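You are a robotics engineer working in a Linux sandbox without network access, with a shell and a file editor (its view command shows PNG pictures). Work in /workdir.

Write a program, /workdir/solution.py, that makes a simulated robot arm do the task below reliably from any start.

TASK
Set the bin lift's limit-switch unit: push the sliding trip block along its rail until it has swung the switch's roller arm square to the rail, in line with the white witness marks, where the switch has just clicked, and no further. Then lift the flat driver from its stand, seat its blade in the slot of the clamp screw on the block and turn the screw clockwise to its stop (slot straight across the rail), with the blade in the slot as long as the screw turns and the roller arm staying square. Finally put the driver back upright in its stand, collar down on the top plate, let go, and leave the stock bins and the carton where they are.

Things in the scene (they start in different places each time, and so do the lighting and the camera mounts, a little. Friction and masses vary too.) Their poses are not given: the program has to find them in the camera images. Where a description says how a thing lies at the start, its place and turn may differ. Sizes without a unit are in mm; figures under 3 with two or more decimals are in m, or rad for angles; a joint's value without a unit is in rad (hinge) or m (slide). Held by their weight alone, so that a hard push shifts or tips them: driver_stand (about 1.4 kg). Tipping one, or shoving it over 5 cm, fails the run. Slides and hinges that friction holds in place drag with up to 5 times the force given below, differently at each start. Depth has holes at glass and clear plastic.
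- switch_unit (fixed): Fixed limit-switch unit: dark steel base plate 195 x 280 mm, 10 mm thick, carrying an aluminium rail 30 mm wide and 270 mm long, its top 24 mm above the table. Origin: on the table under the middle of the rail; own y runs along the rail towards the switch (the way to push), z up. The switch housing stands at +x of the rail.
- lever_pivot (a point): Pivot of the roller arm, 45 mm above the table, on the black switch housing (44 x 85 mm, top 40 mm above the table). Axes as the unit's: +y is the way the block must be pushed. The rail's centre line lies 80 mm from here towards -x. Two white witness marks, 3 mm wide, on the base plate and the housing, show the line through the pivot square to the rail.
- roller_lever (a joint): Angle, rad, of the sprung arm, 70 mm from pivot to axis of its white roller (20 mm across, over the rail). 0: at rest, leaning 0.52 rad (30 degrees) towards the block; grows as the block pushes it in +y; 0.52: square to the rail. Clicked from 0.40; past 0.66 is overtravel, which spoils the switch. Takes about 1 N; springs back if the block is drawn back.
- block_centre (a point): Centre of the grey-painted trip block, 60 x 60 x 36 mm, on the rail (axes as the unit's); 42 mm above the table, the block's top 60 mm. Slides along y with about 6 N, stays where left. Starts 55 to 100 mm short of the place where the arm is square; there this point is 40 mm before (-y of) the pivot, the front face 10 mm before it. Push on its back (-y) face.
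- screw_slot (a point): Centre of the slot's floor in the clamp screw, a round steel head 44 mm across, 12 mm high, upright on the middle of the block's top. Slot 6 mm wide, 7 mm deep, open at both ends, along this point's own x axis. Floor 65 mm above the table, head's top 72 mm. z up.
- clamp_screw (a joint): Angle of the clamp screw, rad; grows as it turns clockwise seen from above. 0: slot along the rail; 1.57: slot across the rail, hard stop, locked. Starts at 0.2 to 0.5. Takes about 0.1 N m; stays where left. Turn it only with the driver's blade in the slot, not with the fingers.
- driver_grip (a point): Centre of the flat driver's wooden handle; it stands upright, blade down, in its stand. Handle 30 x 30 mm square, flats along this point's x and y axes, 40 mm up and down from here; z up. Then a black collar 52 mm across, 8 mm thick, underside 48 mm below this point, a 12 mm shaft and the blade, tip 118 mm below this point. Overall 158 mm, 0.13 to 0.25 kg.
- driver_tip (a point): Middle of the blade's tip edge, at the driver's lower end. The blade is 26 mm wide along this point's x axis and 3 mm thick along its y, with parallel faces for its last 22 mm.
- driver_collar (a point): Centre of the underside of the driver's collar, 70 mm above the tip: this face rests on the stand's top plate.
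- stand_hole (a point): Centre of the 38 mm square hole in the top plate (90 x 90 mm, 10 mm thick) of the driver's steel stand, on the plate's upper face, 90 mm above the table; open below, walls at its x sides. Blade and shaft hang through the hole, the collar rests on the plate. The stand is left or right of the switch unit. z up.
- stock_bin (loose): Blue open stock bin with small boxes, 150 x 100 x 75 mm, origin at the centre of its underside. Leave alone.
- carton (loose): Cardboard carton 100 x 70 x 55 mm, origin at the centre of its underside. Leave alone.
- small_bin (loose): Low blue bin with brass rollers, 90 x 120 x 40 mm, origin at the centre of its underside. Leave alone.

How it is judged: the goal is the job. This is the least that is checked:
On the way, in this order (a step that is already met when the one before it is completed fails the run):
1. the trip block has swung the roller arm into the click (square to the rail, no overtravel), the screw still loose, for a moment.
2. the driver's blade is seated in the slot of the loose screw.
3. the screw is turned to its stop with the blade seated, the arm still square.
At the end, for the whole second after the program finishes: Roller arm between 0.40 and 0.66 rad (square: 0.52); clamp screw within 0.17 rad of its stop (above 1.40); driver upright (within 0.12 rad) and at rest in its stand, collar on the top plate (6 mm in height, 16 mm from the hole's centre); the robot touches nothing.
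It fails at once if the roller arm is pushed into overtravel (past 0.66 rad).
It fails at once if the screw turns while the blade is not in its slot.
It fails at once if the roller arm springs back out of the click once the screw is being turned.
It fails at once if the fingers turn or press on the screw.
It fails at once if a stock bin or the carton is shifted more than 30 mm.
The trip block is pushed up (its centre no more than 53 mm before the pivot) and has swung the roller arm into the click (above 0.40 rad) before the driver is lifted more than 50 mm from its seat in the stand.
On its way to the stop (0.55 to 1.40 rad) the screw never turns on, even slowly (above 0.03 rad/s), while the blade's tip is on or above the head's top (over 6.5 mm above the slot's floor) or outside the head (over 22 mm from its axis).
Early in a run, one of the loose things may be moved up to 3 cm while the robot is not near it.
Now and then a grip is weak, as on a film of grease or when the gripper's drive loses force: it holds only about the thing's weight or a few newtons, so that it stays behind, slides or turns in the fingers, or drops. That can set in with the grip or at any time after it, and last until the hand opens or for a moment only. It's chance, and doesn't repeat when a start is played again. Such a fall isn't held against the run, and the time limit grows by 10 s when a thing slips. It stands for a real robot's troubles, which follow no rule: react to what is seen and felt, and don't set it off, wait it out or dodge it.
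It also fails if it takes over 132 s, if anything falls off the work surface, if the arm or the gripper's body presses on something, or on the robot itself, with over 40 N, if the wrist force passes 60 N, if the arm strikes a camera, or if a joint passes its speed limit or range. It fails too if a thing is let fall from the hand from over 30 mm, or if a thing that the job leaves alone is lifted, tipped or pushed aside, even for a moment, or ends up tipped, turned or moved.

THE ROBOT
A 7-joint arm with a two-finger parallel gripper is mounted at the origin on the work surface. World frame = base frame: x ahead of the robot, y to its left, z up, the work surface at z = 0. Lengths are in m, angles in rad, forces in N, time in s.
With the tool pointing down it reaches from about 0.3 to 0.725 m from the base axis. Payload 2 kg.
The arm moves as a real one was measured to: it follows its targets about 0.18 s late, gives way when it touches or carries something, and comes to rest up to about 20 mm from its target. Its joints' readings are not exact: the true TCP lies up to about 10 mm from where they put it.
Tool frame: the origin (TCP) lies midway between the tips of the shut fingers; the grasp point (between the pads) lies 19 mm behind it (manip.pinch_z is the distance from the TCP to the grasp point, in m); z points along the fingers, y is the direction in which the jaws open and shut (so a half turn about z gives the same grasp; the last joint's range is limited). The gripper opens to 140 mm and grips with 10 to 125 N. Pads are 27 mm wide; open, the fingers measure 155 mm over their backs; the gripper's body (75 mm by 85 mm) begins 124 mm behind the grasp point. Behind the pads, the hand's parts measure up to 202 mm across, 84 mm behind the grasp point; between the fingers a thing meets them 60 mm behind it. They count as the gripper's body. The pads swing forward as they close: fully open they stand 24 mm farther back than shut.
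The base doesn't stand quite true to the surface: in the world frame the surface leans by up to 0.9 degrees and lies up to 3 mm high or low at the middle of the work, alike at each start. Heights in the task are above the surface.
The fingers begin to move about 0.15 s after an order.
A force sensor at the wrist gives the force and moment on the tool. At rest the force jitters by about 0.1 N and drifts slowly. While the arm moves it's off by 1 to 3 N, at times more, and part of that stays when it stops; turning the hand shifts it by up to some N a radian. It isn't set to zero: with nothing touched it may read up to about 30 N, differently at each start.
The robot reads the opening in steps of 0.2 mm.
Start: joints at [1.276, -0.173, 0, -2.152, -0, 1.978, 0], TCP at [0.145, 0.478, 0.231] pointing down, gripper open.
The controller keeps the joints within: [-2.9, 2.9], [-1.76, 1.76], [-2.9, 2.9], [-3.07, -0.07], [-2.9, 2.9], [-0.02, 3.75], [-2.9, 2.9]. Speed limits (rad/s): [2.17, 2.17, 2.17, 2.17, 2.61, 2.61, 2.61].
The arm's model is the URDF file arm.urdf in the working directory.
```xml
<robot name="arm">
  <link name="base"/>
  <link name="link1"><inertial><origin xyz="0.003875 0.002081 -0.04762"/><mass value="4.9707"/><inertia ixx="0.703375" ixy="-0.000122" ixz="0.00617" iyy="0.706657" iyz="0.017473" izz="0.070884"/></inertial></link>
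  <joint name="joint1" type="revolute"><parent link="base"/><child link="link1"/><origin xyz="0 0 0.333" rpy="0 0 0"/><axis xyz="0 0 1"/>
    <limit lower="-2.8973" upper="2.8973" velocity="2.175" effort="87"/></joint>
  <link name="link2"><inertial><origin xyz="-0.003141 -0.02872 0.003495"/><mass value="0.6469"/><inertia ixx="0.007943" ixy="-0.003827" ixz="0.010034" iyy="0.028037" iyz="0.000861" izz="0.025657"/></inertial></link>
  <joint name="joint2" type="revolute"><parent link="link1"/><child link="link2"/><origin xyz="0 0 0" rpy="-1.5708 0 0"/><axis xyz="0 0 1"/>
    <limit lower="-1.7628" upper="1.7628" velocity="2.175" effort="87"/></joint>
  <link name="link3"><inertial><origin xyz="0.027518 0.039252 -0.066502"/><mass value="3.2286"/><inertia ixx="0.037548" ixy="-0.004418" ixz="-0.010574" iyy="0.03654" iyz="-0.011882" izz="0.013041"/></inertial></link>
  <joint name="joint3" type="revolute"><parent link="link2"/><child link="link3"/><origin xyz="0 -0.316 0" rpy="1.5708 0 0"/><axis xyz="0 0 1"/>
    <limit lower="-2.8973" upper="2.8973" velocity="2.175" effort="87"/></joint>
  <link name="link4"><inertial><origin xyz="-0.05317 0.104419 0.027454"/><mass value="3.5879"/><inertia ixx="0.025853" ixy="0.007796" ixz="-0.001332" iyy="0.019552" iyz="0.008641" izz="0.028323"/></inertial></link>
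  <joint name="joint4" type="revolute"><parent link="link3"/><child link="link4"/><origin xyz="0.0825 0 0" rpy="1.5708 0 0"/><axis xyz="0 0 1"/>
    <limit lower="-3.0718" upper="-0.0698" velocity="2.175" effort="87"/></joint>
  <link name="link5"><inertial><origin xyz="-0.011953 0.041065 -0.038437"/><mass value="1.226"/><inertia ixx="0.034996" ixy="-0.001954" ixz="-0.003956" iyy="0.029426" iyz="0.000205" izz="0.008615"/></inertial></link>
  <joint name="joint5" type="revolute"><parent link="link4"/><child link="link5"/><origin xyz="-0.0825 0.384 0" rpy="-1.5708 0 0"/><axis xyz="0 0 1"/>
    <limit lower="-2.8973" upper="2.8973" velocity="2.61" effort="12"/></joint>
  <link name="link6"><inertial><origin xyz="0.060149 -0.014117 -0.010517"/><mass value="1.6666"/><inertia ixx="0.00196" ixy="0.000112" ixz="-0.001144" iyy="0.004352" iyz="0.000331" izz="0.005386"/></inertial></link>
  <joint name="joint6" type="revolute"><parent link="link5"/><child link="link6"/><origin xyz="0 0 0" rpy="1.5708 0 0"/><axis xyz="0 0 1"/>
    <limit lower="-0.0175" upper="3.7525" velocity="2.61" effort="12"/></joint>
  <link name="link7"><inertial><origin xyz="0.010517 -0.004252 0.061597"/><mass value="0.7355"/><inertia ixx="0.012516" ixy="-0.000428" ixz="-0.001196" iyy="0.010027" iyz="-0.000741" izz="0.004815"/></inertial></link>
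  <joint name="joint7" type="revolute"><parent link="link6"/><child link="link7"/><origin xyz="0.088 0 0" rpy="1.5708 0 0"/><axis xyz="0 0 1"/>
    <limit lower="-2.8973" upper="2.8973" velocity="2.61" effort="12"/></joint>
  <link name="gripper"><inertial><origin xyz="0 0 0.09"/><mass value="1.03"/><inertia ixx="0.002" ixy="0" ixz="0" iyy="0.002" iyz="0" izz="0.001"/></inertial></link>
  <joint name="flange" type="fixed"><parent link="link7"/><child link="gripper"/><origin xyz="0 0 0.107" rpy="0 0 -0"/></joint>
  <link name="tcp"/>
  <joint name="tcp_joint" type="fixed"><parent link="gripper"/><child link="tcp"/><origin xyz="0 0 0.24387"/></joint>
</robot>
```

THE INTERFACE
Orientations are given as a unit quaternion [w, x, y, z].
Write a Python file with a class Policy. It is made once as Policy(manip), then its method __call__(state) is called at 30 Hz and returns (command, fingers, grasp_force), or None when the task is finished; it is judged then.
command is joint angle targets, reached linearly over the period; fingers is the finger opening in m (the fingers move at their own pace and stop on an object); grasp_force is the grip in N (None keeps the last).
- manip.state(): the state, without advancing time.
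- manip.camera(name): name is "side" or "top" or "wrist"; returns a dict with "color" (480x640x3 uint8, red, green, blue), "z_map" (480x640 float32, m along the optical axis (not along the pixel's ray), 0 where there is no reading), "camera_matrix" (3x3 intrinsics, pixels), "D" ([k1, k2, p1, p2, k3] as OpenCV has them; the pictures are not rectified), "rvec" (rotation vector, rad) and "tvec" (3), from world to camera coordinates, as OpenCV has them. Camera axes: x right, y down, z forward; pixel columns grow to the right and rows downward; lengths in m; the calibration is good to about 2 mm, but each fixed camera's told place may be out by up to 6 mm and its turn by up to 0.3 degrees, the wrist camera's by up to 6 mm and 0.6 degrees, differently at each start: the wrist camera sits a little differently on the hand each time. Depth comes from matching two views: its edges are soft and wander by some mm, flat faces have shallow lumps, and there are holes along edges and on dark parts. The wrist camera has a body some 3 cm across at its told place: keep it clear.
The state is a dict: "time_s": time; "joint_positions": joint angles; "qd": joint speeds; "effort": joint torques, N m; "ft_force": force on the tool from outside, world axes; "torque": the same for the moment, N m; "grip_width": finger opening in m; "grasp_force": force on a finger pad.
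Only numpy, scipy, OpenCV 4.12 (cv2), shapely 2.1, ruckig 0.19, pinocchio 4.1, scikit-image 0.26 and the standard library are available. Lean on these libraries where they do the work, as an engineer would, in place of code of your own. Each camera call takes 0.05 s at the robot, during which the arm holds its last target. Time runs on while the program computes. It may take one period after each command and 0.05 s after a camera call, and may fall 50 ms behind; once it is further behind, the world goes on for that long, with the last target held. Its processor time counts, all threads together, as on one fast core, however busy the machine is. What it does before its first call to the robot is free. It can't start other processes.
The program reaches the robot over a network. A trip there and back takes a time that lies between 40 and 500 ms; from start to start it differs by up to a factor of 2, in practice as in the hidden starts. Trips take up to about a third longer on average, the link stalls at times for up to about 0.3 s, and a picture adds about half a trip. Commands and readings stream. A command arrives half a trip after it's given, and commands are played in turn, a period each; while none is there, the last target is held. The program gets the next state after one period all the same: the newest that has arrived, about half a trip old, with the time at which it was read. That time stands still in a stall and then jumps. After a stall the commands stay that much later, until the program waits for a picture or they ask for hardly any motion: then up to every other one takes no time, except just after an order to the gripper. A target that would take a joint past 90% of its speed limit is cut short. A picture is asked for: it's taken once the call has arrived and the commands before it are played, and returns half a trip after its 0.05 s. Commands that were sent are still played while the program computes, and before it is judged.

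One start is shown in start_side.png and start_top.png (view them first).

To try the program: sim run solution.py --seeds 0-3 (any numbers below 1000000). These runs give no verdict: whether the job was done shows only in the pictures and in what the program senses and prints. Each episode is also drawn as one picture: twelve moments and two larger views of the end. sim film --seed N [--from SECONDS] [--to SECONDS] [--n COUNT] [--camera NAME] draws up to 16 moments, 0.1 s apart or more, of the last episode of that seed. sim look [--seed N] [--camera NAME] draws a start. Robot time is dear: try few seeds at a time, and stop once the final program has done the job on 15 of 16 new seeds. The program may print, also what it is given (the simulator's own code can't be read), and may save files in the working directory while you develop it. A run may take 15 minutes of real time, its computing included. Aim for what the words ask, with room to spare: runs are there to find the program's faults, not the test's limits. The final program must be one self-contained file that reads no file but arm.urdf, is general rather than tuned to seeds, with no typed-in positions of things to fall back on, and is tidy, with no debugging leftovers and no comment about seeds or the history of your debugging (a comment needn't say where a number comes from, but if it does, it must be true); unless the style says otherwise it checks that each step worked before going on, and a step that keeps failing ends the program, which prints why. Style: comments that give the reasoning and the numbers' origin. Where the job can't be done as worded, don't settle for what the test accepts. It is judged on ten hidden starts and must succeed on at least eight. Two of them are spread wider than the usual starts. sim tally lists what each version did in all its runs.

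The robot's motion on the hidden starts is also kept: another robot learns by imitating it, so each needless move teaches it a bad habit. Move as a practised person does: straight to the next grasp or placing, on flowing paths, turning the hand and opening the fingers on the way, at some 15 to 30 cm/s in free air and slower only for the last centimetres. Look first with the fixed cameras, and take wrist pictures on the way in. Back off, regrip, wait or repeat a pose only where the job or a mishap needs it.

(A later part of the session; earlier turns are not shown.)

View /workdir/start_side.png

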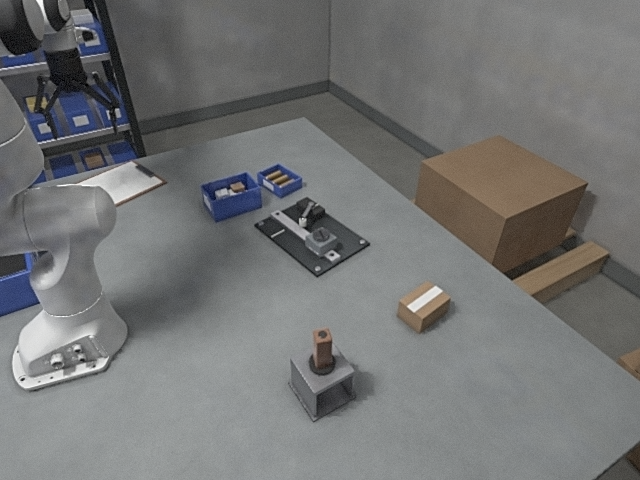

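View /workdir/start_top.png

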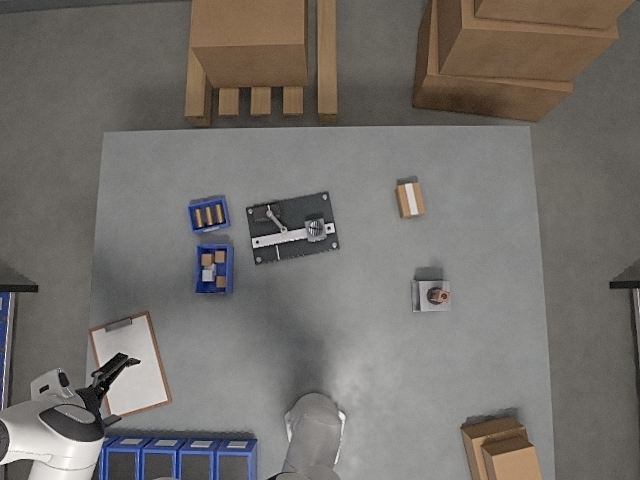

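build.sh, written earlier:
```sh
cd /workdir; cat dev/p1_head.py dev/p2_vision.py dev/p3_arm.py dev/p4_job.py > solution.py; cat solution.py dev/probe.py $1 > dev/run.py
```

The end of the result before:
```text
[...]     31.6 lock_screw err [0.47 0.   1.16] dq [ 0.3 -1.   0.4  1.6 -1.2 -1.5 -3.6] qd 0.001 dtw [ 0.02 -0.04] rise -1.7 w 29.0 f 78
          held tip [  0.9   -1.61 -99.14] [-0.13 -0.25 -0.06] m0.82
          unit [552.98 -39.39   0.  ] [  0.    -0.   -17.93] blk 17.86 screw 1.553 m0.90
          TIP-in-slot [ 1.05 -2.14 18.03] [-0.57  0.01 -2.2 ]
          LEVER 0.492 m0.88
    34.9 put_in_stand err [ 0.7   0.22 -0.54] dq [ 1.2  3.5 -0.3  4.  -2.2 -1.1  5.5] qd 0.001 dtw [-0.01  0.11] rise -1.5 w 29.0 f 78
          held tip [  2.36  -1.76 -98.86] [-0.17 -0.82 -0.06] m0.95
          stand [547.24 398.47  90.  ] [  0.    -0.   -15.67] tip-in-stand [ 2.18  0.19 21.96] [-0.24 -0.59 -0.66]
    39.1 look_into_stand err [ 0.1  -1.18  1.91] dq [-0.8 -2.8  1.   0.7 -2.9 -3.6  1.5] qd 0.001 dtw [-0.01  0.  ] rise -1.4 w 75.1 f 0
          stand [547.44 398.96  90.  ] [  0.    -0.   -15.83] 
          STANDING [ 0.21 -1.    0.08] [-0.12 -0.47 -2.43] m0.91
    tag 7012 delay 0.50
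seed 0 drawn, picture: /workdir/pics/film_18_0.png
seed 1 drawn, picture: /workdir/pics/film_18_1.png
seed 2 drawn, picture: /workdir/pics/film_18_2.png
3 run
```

```bash
cd /workdir; cat > dev/t6.py <<'E'
import sys,pickle,time; sys.path[:0]=['dev','.']
from solution import *
np.set_printoptions(suppress=True,precision=2,linewidth=180)
A=Arm(); I=[]
for tag in sys.argv[1:]:
    log,pics=pickle.load(open('data/r%s.pkl'%tag,'rb'))
    tl=[pin.log3(View(p['name'],p).levelling(.5*X)[:3,:3]) for p in pics[:2]]; A.base=frame(turn=np.mean(tl,0))
    W=pics[2:]; k=[i for i,p in enumerate(W) if p.get('truth')]; k=k[0] if k else 7
    def tw(p):
        q=p['state']['joint_positions']; B=A.pose(q); R=pin.exp3(-q[0]*Z); return (R@pin.log3(p['hand'][:3,:3]@B[:3,:3].T))[:2],(R@(B@DOWN)[:3,:3])[:2,:2]
    def est(a,b): (t1,R1),(t2,R2)=tw(a),tw(b); return -np.degrees(np.linalg.solve(R2-R1,t2-t1))
    r=est(W[k-1],W[k]); print(tag,'roll,pitch: turn',r,'hover/lifted',est(W[k-2],W[k+1]),'first/hover',est(W[0],W[k-2]))
    for i in range(k-3,k+3):
        p=W[i]; v=View('wrist',p); v.pose=p['pose']; D=held_driver(v,p['hand'],p['hand']@DOWN@frame(.0188*Z)); T=DOWN@inverse(p['hand'])@D; ro=np.degrees(pin.log3(T[:3,:3])); s=''
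        if k-2<=i<=k+1:
            u=measure_unit(v,p['unit'][0]); y=(inverse(slot_pose(u))@D@frame(TIP*Z))[1,3]*1e3; s='tip y %.2f -> %.2f'%(y,y+(r[0]-ro[0])*2.76)
            if i==k-2:
                q0=p['state']['joint_positions']; tipl=transform(DOWN@T,TIP*Z); s+=' entry:'
                for l in log[p['i']:W[i+1]['i']]:
                    d=transform(A.pose(l['joint_positions']),tipl)-transform(A.pose(q0),tipl)
                    if transform(D,TIP*Z)[2]+d[2]<.0725: s+=' %.2f'%(y+1e3*d@slot_pose(u)[:3,1]); break
        print('   ',i-k,'cap',transform(T,.04*Z)*1e3,ro,s)
        if i in(k-2,k):
            D=D@frame(.04*Z,np.radians(r[0]-ro[0])*X)@frame(-.04*Z)
            a,rr=np.meshgrid(np.radians(np.linspace(60,270,1680)),np.linspace(29,23,150)); Wd=transform(D,np.dstack([rr*np.cos(a),rr*np.sin(a),0*a-48]).reshape(-1,3)*MM)
            im=cv2.convertScaleAbs(cv2.remap(p['color'][...,::-1],v.project(Wd).reshape(*a.shape,2).astype(np.float32),None,cv2.INTER_CUBIC),alpha=1.5); im[75,::5]=(0,255,0); im[::5,::120]=(0,255,0); I.append(im)
cv2.imwrite('pics/a.png',np.vstack(I))
E
python3 dev/t6.py 4324 4130 1646 7012
```

View /workdir/pics/a.png

```text
4324 roll,pitch: turn [-0.3  -0.19] hover/lifted [-0.31 -0.21] first/hover [-0.35 -0.2 ]
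    -3 cap [-2.61 -0.89 59.21] [-0.52 -0.52  0.01] 
    -2 cap [-2.51 -0.84 59.14] [-0.39 -0.1  -0.01] tip y 4.95 -> 5.19 entry: 0.59
    -1 cap [-2.54 -0.82 59.24] [-0.4   0.04 -0.07] tip y -1.96 -> -1.70
    0 cap [-2.54 -0.92 59.16] [-0.4   0.1  -0.01] tip y -0.66 -> -0.40
    1 cap [-2.52 -0.89 59.13] [-0.55  0.06 -0.  ] tip y -2.00 -> -1.32
    2 cap [-2.61 -0.92 59.24] [-0.48 -0.55  0.01] 
4130 roll,pitch: turn [-0.52 -0.13] hover/lifted [-0.53 -0.14] first/hover [-0.51 -0.13]
    -3 cap [ 0.27 -0.81 59.17] [-0.73 -0.98  0.01] 
    -2 cap [ 0.35 -0.65 59.09] [-0.42 -0.41  0.01] tip y 4.93 -> 4.67 entry: 0.20
    -1 cap [ 0.31 -0.65 59.22] [-0.34 -0.37 -0.06] tip y -1.40 -> -1.87
    0 cap [ 0.27 -0.71 59.44] [-0.64  0.34  0.  ] tip y -0.93 -> -0.59
    1 cap [ 0.21 -0.73 59.33] [-0.56  0.39 -0.  ] tip y -1.12 -> -1.01
    2 cap [ 0.11 -0.7  59.47] [-0.77 -0.2  -0.02] 
1646 roll,pitch: turn [-0.16 -0.19] hover/lifted [-0.16 -0.17] first/hover [-0.17 -0.17]
    -3 cap [-2.43 -0.77 59.34] [-0.54 -0.65 -0.03] 
    -2 cap [-2.35 -0.59 59.31] [-0.25 -0.22 -0.08] tip y 4.02 -> 4.28 entry: -0.30
    -1 cap [-2.35 -0.6  59.26] [-0.24 -0.23 -0.08] tip y -1.69 -> -1.47
    0 cap [-2.44 -0.72 59.34] [-0.46 -0.26  0.02] tip y -1.42 -> -0.57
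    1 cap [-2.45 -0.71 59.34] [-0.49 -0.3  -0.05] tip y -1.42 -> -0.51
    2 cap [-2.44 -0.74 59.34] [-0.41 -0.53 -0.03] 
7012 roll,pitch: turn [ 0.23 -0.03] hover/lifted [ 0.22 -0.05] first/hover [ 0.22 -0.05]
    -3 cap [ 0.21 -1.24 58.77] [-0.09 -0.42 -0.1 ] 
    -2 cap [ 0.22 -1.15 58.92] [-0.02 -0.26 -0.06] tip y 3.38 -> 4.08 entry: 0.08
    -1 cap [ 0.22 -1.16 58.94] [ 0.17 -0.3  -0.07] tip y -1.20 -> -1.03
    0 cap [ 0.22 -1.21 58.89] [-0.19 -0.15 -0.02] tip y -1.40 -> -0.23
    1 cap [ 0.24 -1.27 58.8 ] [-0.13 -0.24 -0.06] tip y -2.17 -> -1.16
    2 cap [ 0.15 -1.31 59.  ] [-0.17 -0.79 -0.06]
```

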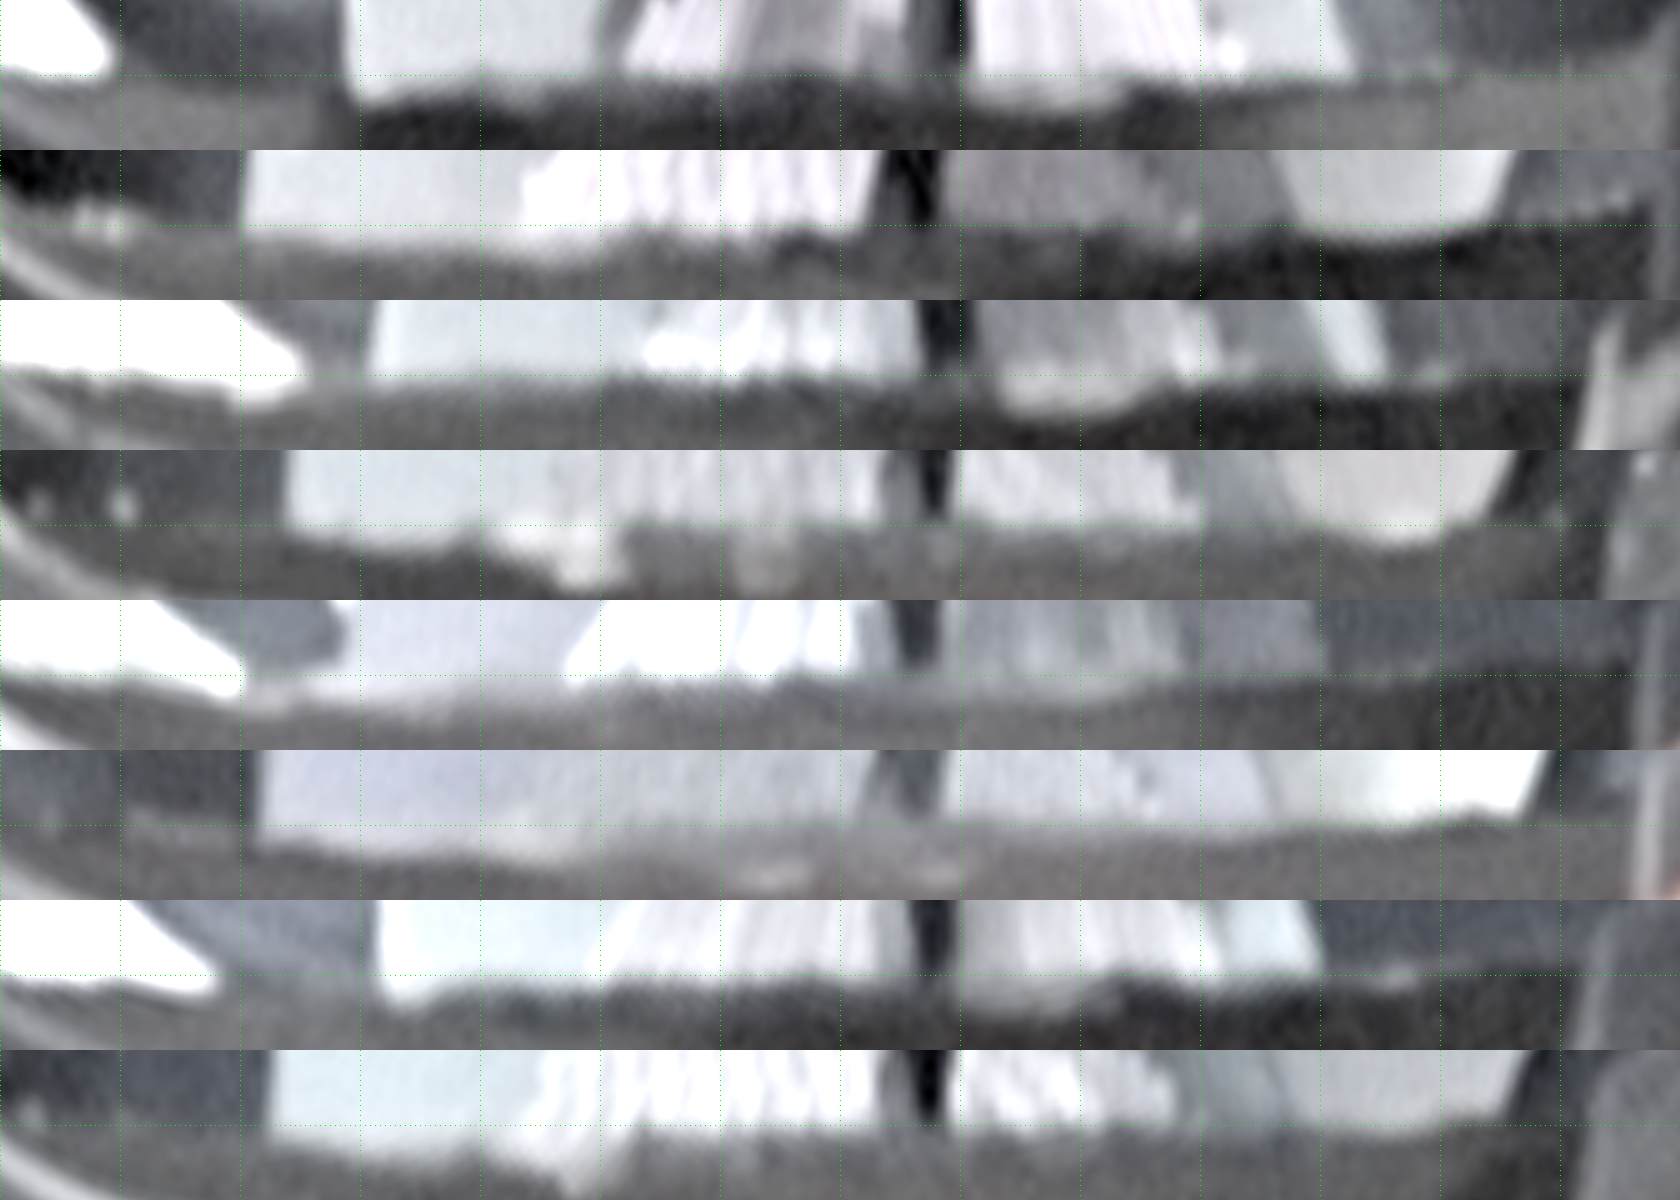

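```bash
cd /workdir; cat > dev/ed.py <<'E'
def edit(fn,*pairs):
    s=open('/workdir/dev/'+fn).read()
    for a,b in zip(pairs[::2],pairs[1::2]):
        assert s.count(a)==1,(s.count(a),a); s=s.replace(a,b)
    open('/workdir/dev/'+fn,'w').write(s)
E
python3 - <<'E'
import sys; sys.path.insert(0,'/workdir/dev'); from ed import edit
edit('p2_vision.py',
'''    # About the other two axes only the camera's own error, at most 0.6 degrees, is left.
''','''    # Held straight, its cap and collar fix it far more finely. About the other two axes the pads hold it true.
''','[0.005, 0.05, 0.005]','[1e-4, 0.05, 1e-4]',
'line((3 * s, -20, 71), (3 * s, 20, 71)','line((3 * s, -20, 68.5), (3 * s, 20, 68.5)',
'''    return np.array([np.median(flank[:, 0]) + 13.5 * MM, np.percentile(flank[:, 1], [5, 95]).mean(), 0])''',
'''    x = np.median(flank[:, 0])
    return np.array([x + 13.5 * MM, np.median(flank[abs(flank[:, 0] - x) < MM, 1]), 0])''')
edit('p4_job.py',
'''    def look(self, free=True):
        """A wrist picture in the table's frame. It also shows the hand's true tilt and height."""
''','''    def look(self, free=True, calibrate=False):
        """A wrist picture in the table's frame. It also shows the hand's true tilt and height.

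        free: nothing is being pressed on, so the next move may start from where the arm has come to rest.
        """
''',
'''        view.pose = self.hand @ self.mount
        self.arm.trim(self.joints, view.levelling(self.hand[:3, 3]) @ self.hand)
        view.pose = self.hand @ self.mount
        if free:
            self.arm.restart(self.joints, learn=True)
        return view
''','''        view.pose = self.hand @ self.mount
        view.pose = view.levelling(self.hand[:3, 3]) @ view.pose
        self.arm.trim(self.joints, view.pose @ inverse(self.mount))
        if calibrate and len(self.tilts) < 2:
            self.calibrate_tilt()
            self.arm.trim(self.joints, view.pose @ inverse(self.mount))
        if free:
            self.arm.restart(self.joints)
        return view

    def calibrate_tilt(self):
        """Tell the camera's tilt on the hand, worth up to 1.7 mm at the blade, from the hand's own tilt.

        The first turns with the hand, the second doesn't; and between the pictures before the push and
        before the seating the hand has made nearly half a turn, with the arm in much the same posture.
        """
        axes = frame(turn=-self.joints[0] * Z) @ self.hand
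        self.tilts.append(np.c_[axes[:2, :2], self.arm.twist[:2]])
        if len(self.tilts) == 2:
            change = self.tilts[1] - self.tilts[0]
            if length(change[:, 0]) > 0.5:
                self.mount = frame(turn=[*np.linalg.solve(change[:, :2], change[:, 2]), 0]) @ self.mount
''',
'''        self.first_view = self.home''','''        self.tilts = []  # the hand's axes and apparent tilt in the pictures that calibrate that mount
        self.first_view = self.home''',
'''        self.unit = measure_unit(self.look(), self.unit.pose)
        unloaded = self.felt("ft_force")
''','''        self.unit = measure_unit(self.look(calibrate=True), self.unit.pose)
        pose, unloaded = self.unit.pose, self.felt("ft_force")
''',
'''        pushing = self.arm.load
        for share in np.linspace(0.85, 0, 7):
''','''        self.unit = self.unit._replace(pose=pose)  # under load the arm flexes by more than its readings show
        pushing = self.arm.load
        for share in np.linspace(1, 0, 3 + round(length(pushing) / 3))[1:]:
''',
'''        for share in np.linspace(0.85, 0, 7):
            self.arm.follow(''','''        for share in np.linspace(1, 0, 2 + round(abs(rate).max() / (4 * PERIOD)))[1:]:  # at 4 rad/s^2
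            self.arm.follow(''',
'''speed, touching, front, read_at = 0.0, False, self.finger_front(), None''','''speed, touching, read_at = 0.0, False, None''',
'''            before, front = front, self.finger_front()
''','''            front = self.finger_front()
''',
'''                touching, face = True, np.clip((before + front) / 2, face - 5 * MM, face + 5 * MM)
''','''                # After a first touch the arm flexes by another millimetre before the block moves.
                touching, face = True, np.clip(front + (MM if advances else 0), face - 5 * MM, face + 7 * MM)
''',
'''        force = self.felt("ft_force")
        # 9 N''','''        force, self.arm.load = self.felt("ft_force"), DRIVER_WEIGHT * Z
        # 9 N''',
'''        self.arm.load = DRIVER_WEIGHT * Z

''','''
''',
'''    def look_at_driver(self, free=True, allowed=2 * MM):''','''    def look_at_driver(self, free=True, calibrate=False, allowed=2 * MM):''',
'view = self.look(free)','view = self.look(free, calibrate)',
'self.look_at_driver(free=not pressing)','self.look_at_driver(free=not pressing, calibrate=not pressing)',
'''        # Ending 5 mm below the floor leaves the soft arm pressing with about 3 N.
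        yield from self.carry(Leg(corrected, 0.02, blend=1.0), Leg(at_height(corrected, seated[2, 3] - 5 * MM), 0.025))
''','''        yield from self.carry(Leg(corrected, 0.02, blend=np.inf), Leg(at_height(corrected, seated[2, 3] - MM), 0.025))
        yield from self.bear_down()

    def bear_down(self):
        """Keep the blade on the slot's floor with 3 N. Aiming lower instead would also push it sideways."""
        self.arm.load = -3 * Z
        yield from self.hold(3 * PERIOD)
''',
'''        yield from self.carry(Leg(shifted(self.aim, -4 * MM * Z), 0.03))
''','''        yield from self.bear_down()
''')
edit('p3_arm.py','def restart(self, joints, learn):','def restart(self, joints):',
'''        if learn:
            # A joint that slid to a stop holds exactly its friction; what else it holds is the model's error.
            missed = 0.7 * np.clip(held - friction * self.sliding, -0.4, 0.4) * (abs(self.sliding) == 1)
            self.learned += missed
            held -= missed
''','''        # A joint that slid to a stop holds just its friction; most of what else it holds is the model's error.
        missed = 0.5 * np.clip(held - friction * self.sliding, -0.4, 0.4) * (abs(self.sliding) == 1)
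        self.learned += missed
        held -= missed
''')
E
cat > dev/short.sh <<'E'
grep -vE "held tip|^ +unit|^ +stand .*\] $|drawn|finger|LEVER.*m0.00" | sed -E 's/ dq \[.*\] qd/ qd/; s/dtw.*rise [-0-9.]+//' | cut -c1-170
E
sh dev/build.sh dev/truth.py;  sim run dev/run.py --seeds 5,7,9,10 | tee dev/last.txt | sh dev/short.sh
```

```text
seed 5: ran (36.04 s, 0.74 s of it while the program computed)
  peaks (forces smoothed over 0.04 s; joint_speed as a share of its limit): {'wrist_N': 8.82, 'joint_speed': 0.66}
  printed:
    4.9 set_block err [ 1.36 -0.76 -1.99] qd 0.001  w 0.0 f 0
    9.3 set_block err [ 1.12 -2.68 -0.51] qd 0.001  w -0.0 f 3
          LEVER 0.508 m0.97
    12.6 look_into_stand err [ 1.29  0.39 -0.  ] qd 0.003  w 75.1 f 0
          STANDING [ 2.87  1.47 -0.2 ] [-0.46 -0.45 -8.4 ] m0.87
    16.0 pick_up err [-1.    1.11  0.78] qd 0.001  w 29.0 f 78
    19.3 lock_screw err [-0.59  0.75 -2.24] qd 0.002  w 29.0 f 78
          TIP-in-slot [-1.88  3.57 15.47] [-0.03  0.32 -1.11]
    22.2 lock_screw err [0.   0.24 0.41] qd 0.001  w 29.0 f 79
          TIP-in-slot [ 0.15 -0.36 -0.21] [-0.01 -0.08 -0.31]
      == under torque
    25.6 brake err [0.   0.74 0.39] qd 0.003  w 29.0 f 79
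          TIP-in-slot [ 0.52 -0.69 -0.29] [ -0.53  -0.26 -11.57]
    27.8 lock_screw err [0.59 0.09 0.93] qd 0.001  w 29.0 f 78
          TIP-in-slot [ 1.95 -1.26 17.45] [-0.53 -0.58 -2.26]
          LEVER 0.511 m1.00
    30.6 put_in_stand err [ 0.51 -0.19 -0.7 ] qd 0.001  w 29.0 f 78
          stand [ 313.16 -363.36   90.  ] [  0.    -0.   -16.47] tip-in-stand [ 0.92  0.08 20.61] [ 0.08 -0.13  0.61]
    34.5 look_into_stand err [0.46 0.53 2.4 ] qd 0.002  w 75.1 f 0
          STANDING [-1.05 -0.79 -0.1 ] [-0.31 -0.48  0.54] m0.88
    tag 6911 delay 0.37
seed 7: ran (36.92 s, 0.75 s of it while the program computed)
  peaks (forces smoothed over 0.04 s; joint_speed as a share of its limit): {'wrist_N': 9.06, 'joint_speed': 0.35}
  printed:
    5.2 set_block err [ 1.51 -0.94 -2.21] qd 0.002  w 0.0 f 0
    9.6 set_block err [-0.43 -3.79  0.42] qd 0.002  w -0.0 f 3
          LEVER 0.519 m0.87
    13.8 look_into_stand err [ 0.55 -0.6   0.34] qd 0.001  w 75.1 f 0
          STANDING [0.7  0.03 0.55] [-0.01 -0.25 27.24] m0.91
    18.0 pick_up err [-1.08  0.35  1.11] qd 0.002  w 29.0 f 78
    20.7 lock_screw err [-0.07 -0.04 -2.46] qd 0.002  w 29.0 f 78
          TIP-in-slot [-2.87  2.37 14.31] [-0.07  0.43 -1.35]
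    23.7 lock_screw err [0.58 0.51 1.24] qd 0.001  w 29.0 f 79
          TIP-in-slot [ 0.94 -0.57  0.42] [-0.   -0.17  0.22]
      == under torque
    26.9 brake err [0.71 0.58 1.26] qd 0.002  w 29.0 f 79
          TIP-in-slot [ 1.89 -0.45  0.37] [  0.25  -0.13 -11.54]
    29.0 lock_screw err [0.5  0.56 0.54] qd 0.001  w 29.0 f 78
          TIP-in-slot [ 1.2   0.08 17.86] [ 0.25  0.01 -1.63]
          LEVER 0.523 m0.89
    31.6 put_in_stand err [-0.06  0.21 -0.57] qd 0.001  w 29.0 f 78
          stand [425.82 229.36  90.  ] [ 0.    0.   11.08] tip-in-stand [ 0.58  0.63 21.51] [-0.11 -0.43 -0.31]
    35.4 look_into_stand err [ 0.15 -0.04  1.88] qd 0.001  w 75.1 f 0
          STANDING [ 1.07 -1.98  0.35] [ 0.03 -0.2   1.07] m0.90
    tag 9697 delay 0.35
seed 9: ran (35.27 s, 0.65 s of it while the program computed)
  peaks (forces smoothed over 0.04 s; joint_speed as a share of its limit): {'wrist_N': 9.21, 'joint_speed': 0.58}
  printed:
    4.9 set_block err [ 1.89 -0.87 -2.14] qd 0.001  w 0.0 f 0
    8.8 set_block err [ 1.21 -2.52 -0.11] qd 0.002  w -0.0 f 3
          LEVER 0.498 m0.94
    12.6 look_into_stand err [0.7  1.14 0.08] qd 0.001  w 75.1 f 0
          STANDING [1.81 1.79 0.28] [ -0.26  -0.45 -11.66] m0.89
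    15.9 pick_up err [-0.01  0.83  1.71] qd 0.001  w 29.0 f 78
    18.9 lock_screw err [-0.11  0.17 -1.77] qd 0.001  w 29.0 f 78
          TIP-in-slot [-1.78  2.17 15.27] [ 0.15  0.4  -0.6 ]
    21.8 lock_screw err [ 0.1  -0.17  0.71] qd 0.001  w 29.0 f 79
          TIP-in-slot [ 0.07 -0.38  0.11] [-0.02 -0.13  0.33]
      == under torque
    25.0 brake err [-0.18  1.88  0.67] qd 0.001  w 29.0 f 80
          TIP-in-slot [ 0.1  -0.68 -0.1 ] [ -0.72  -0.15 -12.18]
    27.1 lock_screw err [0.44 0.45 1.29] qd 0.001  w 29.0 f 78
          TIP-in-slot [ 1.7  -1.62 18.07] [-0.67 -0.52 -2.63]
          LEVER 0.502 m1.00
    30.0 put_in_stand err [ 0.   -0.39 -0.69] qd 0.001  w 29.0 f 78
          stand [ 469.94 -271.64   90.  ] [ 0.    0.   14.03] tip-in-stand [ 1.63 -0.6  21.13] [ 0.09 -0.45  0.54]
    33.8 look_into_stand err [-0.16  0.47 -0.76] qd 0.007  w 75.1 f 0
          STANDING [-1.49 -1.01  0.22] [-0.18 -0.57  2.03] m0.91
    tag 5208 delay 0.36
seed 10: ran (39.86 s, 0.76 s of it while the program computed)
  peaks (forces smoothed over 0.04 s; joint_speed as a share of its limit): {'wrist_N': 8.79, 'joint_speed': 0.35}
  printed:
    5.5 set_block err [ 1.08 -0.94 -2.12] qd 0.001  w 0.0 f 0
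    9.8 set_block err [2.64 3.21 0.09] qd 0.002  w 0.0 f 3
          LEVER 0.490 m1.00
    14.3 look_into_stand err [0.75 0.16 0.42] qd 0.001  w 75.1 f 0
          STANDING [ 1.81  0.81 -0.14] [ -0.12  -0.69 -17.51] m0.86
    18.2 pick_up err [-0.21 -1.07  1.69] qd 0.002  w 29.0 f 78
    21.9 lock_screw err [ 0.2   0.34 -2.01] qd 0.001  w 29.0 f 78
          TIP-in-slot [-3.43  2.78 13.02] [ 0.2   0.67 -1.3 ]
    24.9 lock_screw err [0.54 0.75 0.49] qd 0.001  w 29.0 f 79
          TIP-in-slot [ 0.83 -0.52 -0.44] [ 0.01 -0.09  0.13]
      == under torque
    28.7 brake err [ 0.59 -2.1   0.51] qd 0.001  w 29.0 f 79
          TIP-in-slot [ 1.22 -0.4  -0.5 ] [ -0.13  -0.14 -13.02]
    30.9 lock_screw err [ 0.05 -2.    1.07] qd 0.001  w 29.0 f 78
          TIP-in-slot [ 0.81 -0.48 17.35] [-0.14 -0.12 -2.48]
          LEVER 0.494 m1.00
    34.5 put_in_stand err [ 1.04  0.12 -0.39] qd 0.001  w 29.0 f 78
          stand [403.82 458.97  90.  ] [ 0.    0.   11.66] tip-in-stand [ 2.15  0.55 24.  ] [ 0.08 -0.69  0.74]
    38.4 look_into_stand err [ 0.21 -0.55  2.16] qd 0.001  w 75.1 f 0
          STANDING [ 0.16 -1.14 -0.24] [-0.23 -0.74 -1.37] m0.92
    tag 5568 delay 0.38
4 run
```

```bash
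cd /workdir; cat > dev/t7.py <<'E'
import sys,pickle,time; sys.path[:0]=['dev','.']
from solution import *; from v import hcol
R=[]
for tag in sys.argv[1:]:
    log,pics=pickle.load(open('data/r%s.pkl'%tag,'rb')); W=pics[2:]; k=[i for i,p in enumerate(W) if p.get('truth')][0]; I=[]
    for i in(k-3,k-2,k-1,k,k+2):
        p=W[i]; v=View('wrist',p); v.pose=p['pose']
        if i==k-3: v.pose=p['hand']@inverse(W[k]['hand'])@W[k]['pose']
        D=held_driver(v,p['hand'],p['hand']@DOWN@frame(.0188*Z))
        c=v.project(transform(D,np.array([(-8,-1.5,-118),(-13,-1.5,-118),(-13,1.5,-118),(-8,1.5,-118)])*MM)); x,y=(c[1]-[14,20]).astype(int)
        im=cv2.convertScaleAbs(cv2.resize(p['color'][y:y+32,x:x+32,::-1],None,fx=10,fy=10,interpolation=cv2.INTER_CUBIC),alpha=1.3)
        for q in c: cv2.circle(im,tuple(((q-[x,y]+.5)*10).astype(int).tolist()),2,(0,255,0),-1)
        if k-2<=i<=k:
            u=measure_unit(v,p['unit'][0])
            for q in v.project(transform(slot_pose(u),np.array([(a,b,7) for a in(-20,-16,-12) for b in(-3,3)])*MM)): cv2.circle(im,tuple(((q-[x,y]+.5)*10).astype(int).tolist()),2,(0,0,255),-1)
        if i==k-3: I.append(cv2.resize(hcol(v.depth,v.depth>0,.25,.46)[y:y+32,x:x+32],None,fx=10,fy=10,interpolation=0))
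        I.append(im)
    R.append(np.hstack(I))
cv2.imwrite('pics/a.png',np.vstack(R))
E
python3 dev/t7.py 6911 9697 5208 5568
```

View /workdir/pics/a.png

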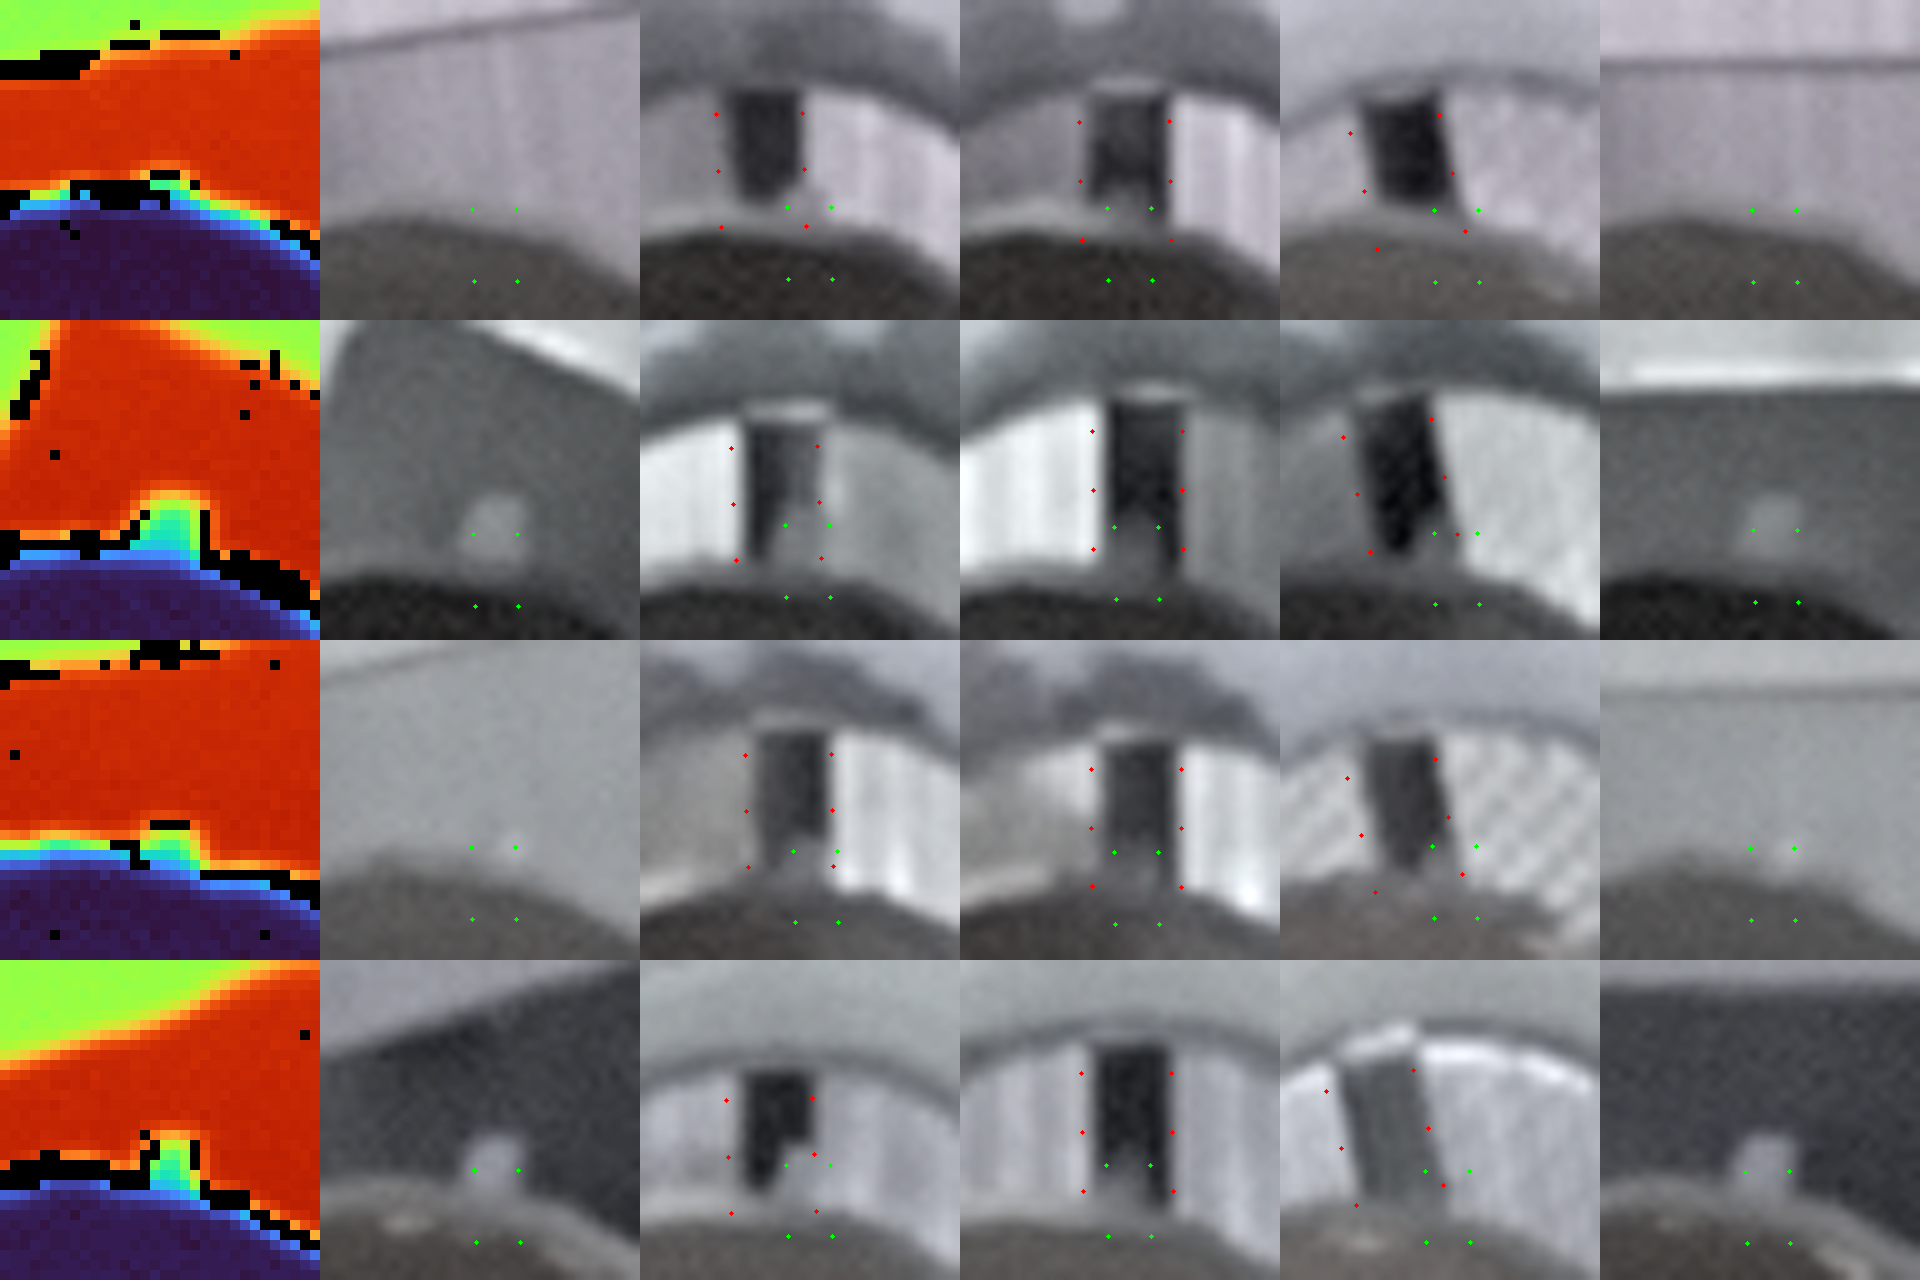

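```bash
cd /workdir; python3 - <<'E'
import sys; sys.path.insert(0,'/workdir/dev'); from ed import edit
edit('p4_job.py',
'''                if straight and not (self.locked or self.slipped):
                    yield from self.lock_screw()
                yield from self.put_in_stand()
''','''                tried = straight and not (self.locked or self.slipped)
                if tried:
                    yield from self.lock_screw()
                yield from self.put_in_stand()
                if tried and not self.locked:
                    # The square handle doesn't show which way the blade stands: it may have been across the slot.
                    if other_flats:
                        raise Failure("the blade does not go into the slot")
                    self.seat, other_flats = self.seat @ frame(turn=np.pi / 2 * Z), True
''',
'''        # One round does it''','''        other_flats = False
        # One round does it''',
'''        self.seat = frame(self.seat[:3, 3], nearest(heading(self.seat), np.arctan2(*self.seat[1::-1, 3]), np.pi) * Z)
''','',
'''        start = first_legs[-1].pose if first_legs else self.aim
''','''        self.seat = frame(self.seat[:3, 3], nearest(heading(self.seat), bearing(self.seat), np.pi) * Z)
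        start = first_legs[-1].pose if first_legs else self.aim
''','np.arctan2(*slot[1::-1, 3])','bearing(slot)',
'''                self.seat = frame(self.seat[:3, 3], nearest(heading(self.stand), heading(self.tip), np.pi) * Z)
                return
''','''                break
''',
'''                    raise Failure("the blade does not go into the slot")
                yield from self.seat_blade(across)
                pressing = True
        raise Failure("the screw does not turn to its stop")
''','''                    break
                yield from self.seat_blade(across)
                pressing = True
        else:
            raise Failure("the screw does not turn to its stop")
        # The blade passes the hole at any turn; along the stand's x it stands as it should.
        self.seat = frame(self.seat[:3, 3], nearest(heading(self.stand), heading(self.tip), np.pi) * Z)
''')
edit('p3_arm.py','np.arctan2(*leg.pose[1::-1, 3]) - np.arctan2(*here[1::-1, 3])','bearing(leg.pose) - bearing(here)')
edit('p1_head.py','def lean(pose):','''def bearing(pose):
    """The direction of a pose's place from the robot's base."""
    return np.arctan2(pose[1, 3], pose[0, 3])


def lean(pose):''')
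E
cat > dev/sum.py <<'E'
import sys,re
txt=sys.stdin.read(); open('/workdir/dev/last.txt','w').write(txt); open('/workdir/dev/all.txt','a').write(txt)
for b in re.split(r'\n(?=seed \d+:)',txt):
    L=b.split('\n'); f=lambda p:re.findall(p,b)
    print(L[0][:110],f(r"\{'wrist.*"),f(r'tag.*'))
    print('    looks',' '.join(a+':'+n[:4] for a,n in f(r'\n +([\d.]+) (\w+) err')))
    print('    lever',f(r'LEVER (\S+)')[:1],f(r'LEVER (\S+ \S+)')[-1:],'screw',f(r'screw (\S+)')[:1],f(r'screw ([\d.]+)')[-1:],'minmatch',min(f(r'screw \S+ m(\S+)') or '-'),'tips',[re.sub(' +',' ',x) for x in f(r'TIP-in-slot \[(.*?)\]')])
    print('    standing',[re.sub(' +',' ',x) for x in f(r'STANDING (.*)')],'unit',[re.sub(' +',' ',x) for x in f(r'unit (.*) blk')[:1]])
    for l in L[1:]:
        if re.search('Stopped|Error|File|slip|fell|INJECT',l) or re.match(r'  \w',l) and not re.match(r'  (peaks|printed)',l): print('  !!',l)
E
sh dev/build.sh;  sim run dev/run.py --seeds 20-27 | python3 dev/sum.py
```

```text
seed 20: ran (36.28 s, 0.47 s of it while the program computed) ["{'wrist_N': 10.88, 'joint_speed': 0.58}"] ['tag 0078 delay 0.42']
    looks 4.9:set_ 9.5:set_ 13.3:look 16.6:pick 20.0:lock 22.9:lock 27.6:lock 30.9:put_ 34.8:look
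    lever ['0.509'] ['0.512 m1.00'] screw ['0.342'] ['1.565'] minmatch 0.87 tips ['-1.88 2.27 15.36', '-0.46 -0.48 0.44', ' 2.01 -1.99 18.92']
    standing ['[-1.07 -1.85 0.44] [-0.07 -0.51 13.89] m0.82', '[-2.79 -1.56 0.56] [-0.01 -0.54 0.18] m0.90'] unit ['[566.21 32.71 0. ] [ 0. 0. 18.37]']
seed 21: ran (35.15 s, 0.55 s of it while the program computed) ["{'wrist_N': 9.26, 'joint_speed': 0.56}"] ['tag 1679 delay 0.33']
    looks 5.1:set_ 9.5:set_ 13.3:look 16.9:pick 19.7:lock 22.5:lock 27.3:lock 30.0:put_ 33.7:look
    lever ['0.504'] ['0.511 m0.82'] screw ['0.428'] ['1.568'] minmatch 0.93 tips ['-2.02 1.25 15.85', ' 0.65 -0.69 -0.02', ' 0.67 -0.31 17.94']
    standing ['[-0.4 2. 0.14] [ -0.08 -0.1 -10.4 ] m0.91', '[-0.01 -1.57 0.16] [-0.11 -0.12 -2.69] m0.94'] unit ['[574.39 -19.32 0. ] [ 0. -0. -32.71]']
seed 22: ran (40.66 s, 0.46 s of it while the program computed) ["{'wrist_N': 10.36, 'joint_speed': 0.58}"] ['tag 0994 delay 0.67']
    looks 5.6:set_ 10.3:set_ 11.5:set_ 15.4:look 19.1:pick 22.7:lock 26.1:lock 31.7:lock 35.1:put_ 39.1:look
    lever ['0.509'] ['0.518 m0.91'] screw ['0.455'] ['1.568'] minmatch 0.92 tips ['-3.46 3.98 15.67', '-0.47 -0.58 0.57', ' 2.06 -1.84 18.79']
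    standing ['[ 0.43 -0.78 0.72] [-0.08 -0.46 -2.14] m0.88', '[-2.08 -0.56 0.46] [-0.03 -0.47 0.19] m0.93'] unit ['[609.86 29.77 0. ] [0. 0. 7.82]']
seed 23: ran (40.98 s, 0.52 s of it while the program computed) ["{'wrist_N': 9.48, 'joint_speed': 0.34}"] ['tag 2818 delay 0.33']
    looks 5.3:set_ 10.4:set_ 14.5:look 18.4:look 21.7:pick 24.8:lock 27.8:lock 32.7:lock 35.7:put_ 39.5:look
    lever ['0.547'] ['0.555 m1.00'] screw ['0.447'] ['1.554'] minmatch 0.89 tips ['-1.79 -1.21 15.9 ', ' 0.79 -0.22 -0.33', ' 0.72 0.12 18.06']
    standing ['[ 0.38 -0.68 -0.22] [-0.02 -0.19 3.72] m0.92', '[ 1.09 -2.15 -0.13] [ 0. -0.2 3.86] m0.93', '[-0.64 -1.64 -0.05] [ 0.04 -0.25 1.05] m0.94'] unit ['[555.26 -52.15 0. ] [ 0. -0. -37.63]']
seed 24: ran (36.63 s, 0.66 s of it while the program computed) ["{'wrist_N': 8.83, 'joint_speed': 0.55}"] ['tag 8036 delay 0.44']
    looks 5.3:set_ 9.7:set_ 13.2:look 17.3:pick 20.4:lock 23.5:lock 28.6:lock 31.1:put_ 35.1:look
    lever ['0.498'] ['0.498 m0.97'] screw ['0.421'] ['1.563'] minmatch 0.85 tips ['-1.78 2.75 16.59', ' 0.62 -0.13 -0.4 ', ' 0.41 -0.25 18.28']
    standing ['[-1.53 1.13 -0.24] [ -0.23 -0.4 -18.13] m0.89', '[ 0.28 -1.4 -0.18] [-0.23 -0.37 -1.78] m0.93'] unit ['[480.39 48.28 0. ] [ 0. -0. -7.65]']
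seed 25: ran (37.52 s, 0.78 s of it while the program computed) ["{'wrist_N': 8.77, 'joint_speed': 0.43}"] ['tag 8280 delay 0.40']
    looks 5.4:set_ 9.6:set_ 13.7:look 17.4:pick 21.0:lock 24.0:lock 28.8:lock 32.1:put_ 36.0:look
    lever ['0.485'] ['0.492 m0.64'] screw ['0.376'] ['1.532'] minmatch 0.89 tips ['-0.01 5.8 16.45', ' 0.77 -0.4 0.5 ', ' 1.08 -0.41 19.06']
    standing ['[ 1.65 -1.29 0.21] [0.12 0.11 2.66] m0.88', '[ 0.08 -1.24 0.41] [ 0.07 -0.05 -0.97] m0.96'] unit ['[ 515.52 -142.72 0. ] [0. 0. 4.09]']
seed 26: ran (38.41 s, 0.62 s of it while the program computed) ["{'wrist_N': 10.91, 'joint_speed': 0.4}"] ['tag 1257 delay 0.42']
    looks 5.1:set_ 9.6:set_ 13.6:look 17.4:pick 21.1:lock 24.2:lock 29.2:lock 33.0:put_ 36.9:look
    lever ['0.491'] ['0.499 m1.00'] screw ['0.411'] ['1.546'] minmatch 0.90 tips ['-3.01 2.5 17.88', '-0.37 -0.56 0.75', ' 2.02 -2.07 19.35']
    standing ['[ 0.9 -1.22 0.63] [-0.1 -0.26 1.64] m0.95', '[-1.42 -1. 0.7 ] [-0.09 -0.37 -1.37] m0.97'] unit ['[580.58 61.57 0. ] [ 0. 0. 26.65]']
seed 27: ran (37.74 s, 0.49 s of it while the program computed) ["{'wrist_N': 8.95, 'joint_speed': 0.44}"] ['tag 1903 delay 0.40']
    looks 4.9:set_ 9.2:set_ 10.1:set_ 14.2:look 17.5:pick 21.1:lock 24.1:lock 29.0:lock 32.4:put_ 36.3:look
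    lever ['0.517'] ['0.512 m1.00'] screw ['0.231'] ['1.561'] minmatch 0.87 tips ['-1.27 2.12 15.68', ' 0.77 -0.56 -0.13', ' 1.23 -0.02 17.35']
    standing ['[ 1.64 -1.08 -0.05] [-0.05 -0.13 8.96] m0.95', '[ 0.32 -1.26 0.16] [-0.01 -0.18 -1.46] m0.94'] unit ['[542.69 -66.1 0. ] [ 0. -0. -9.25]']
```

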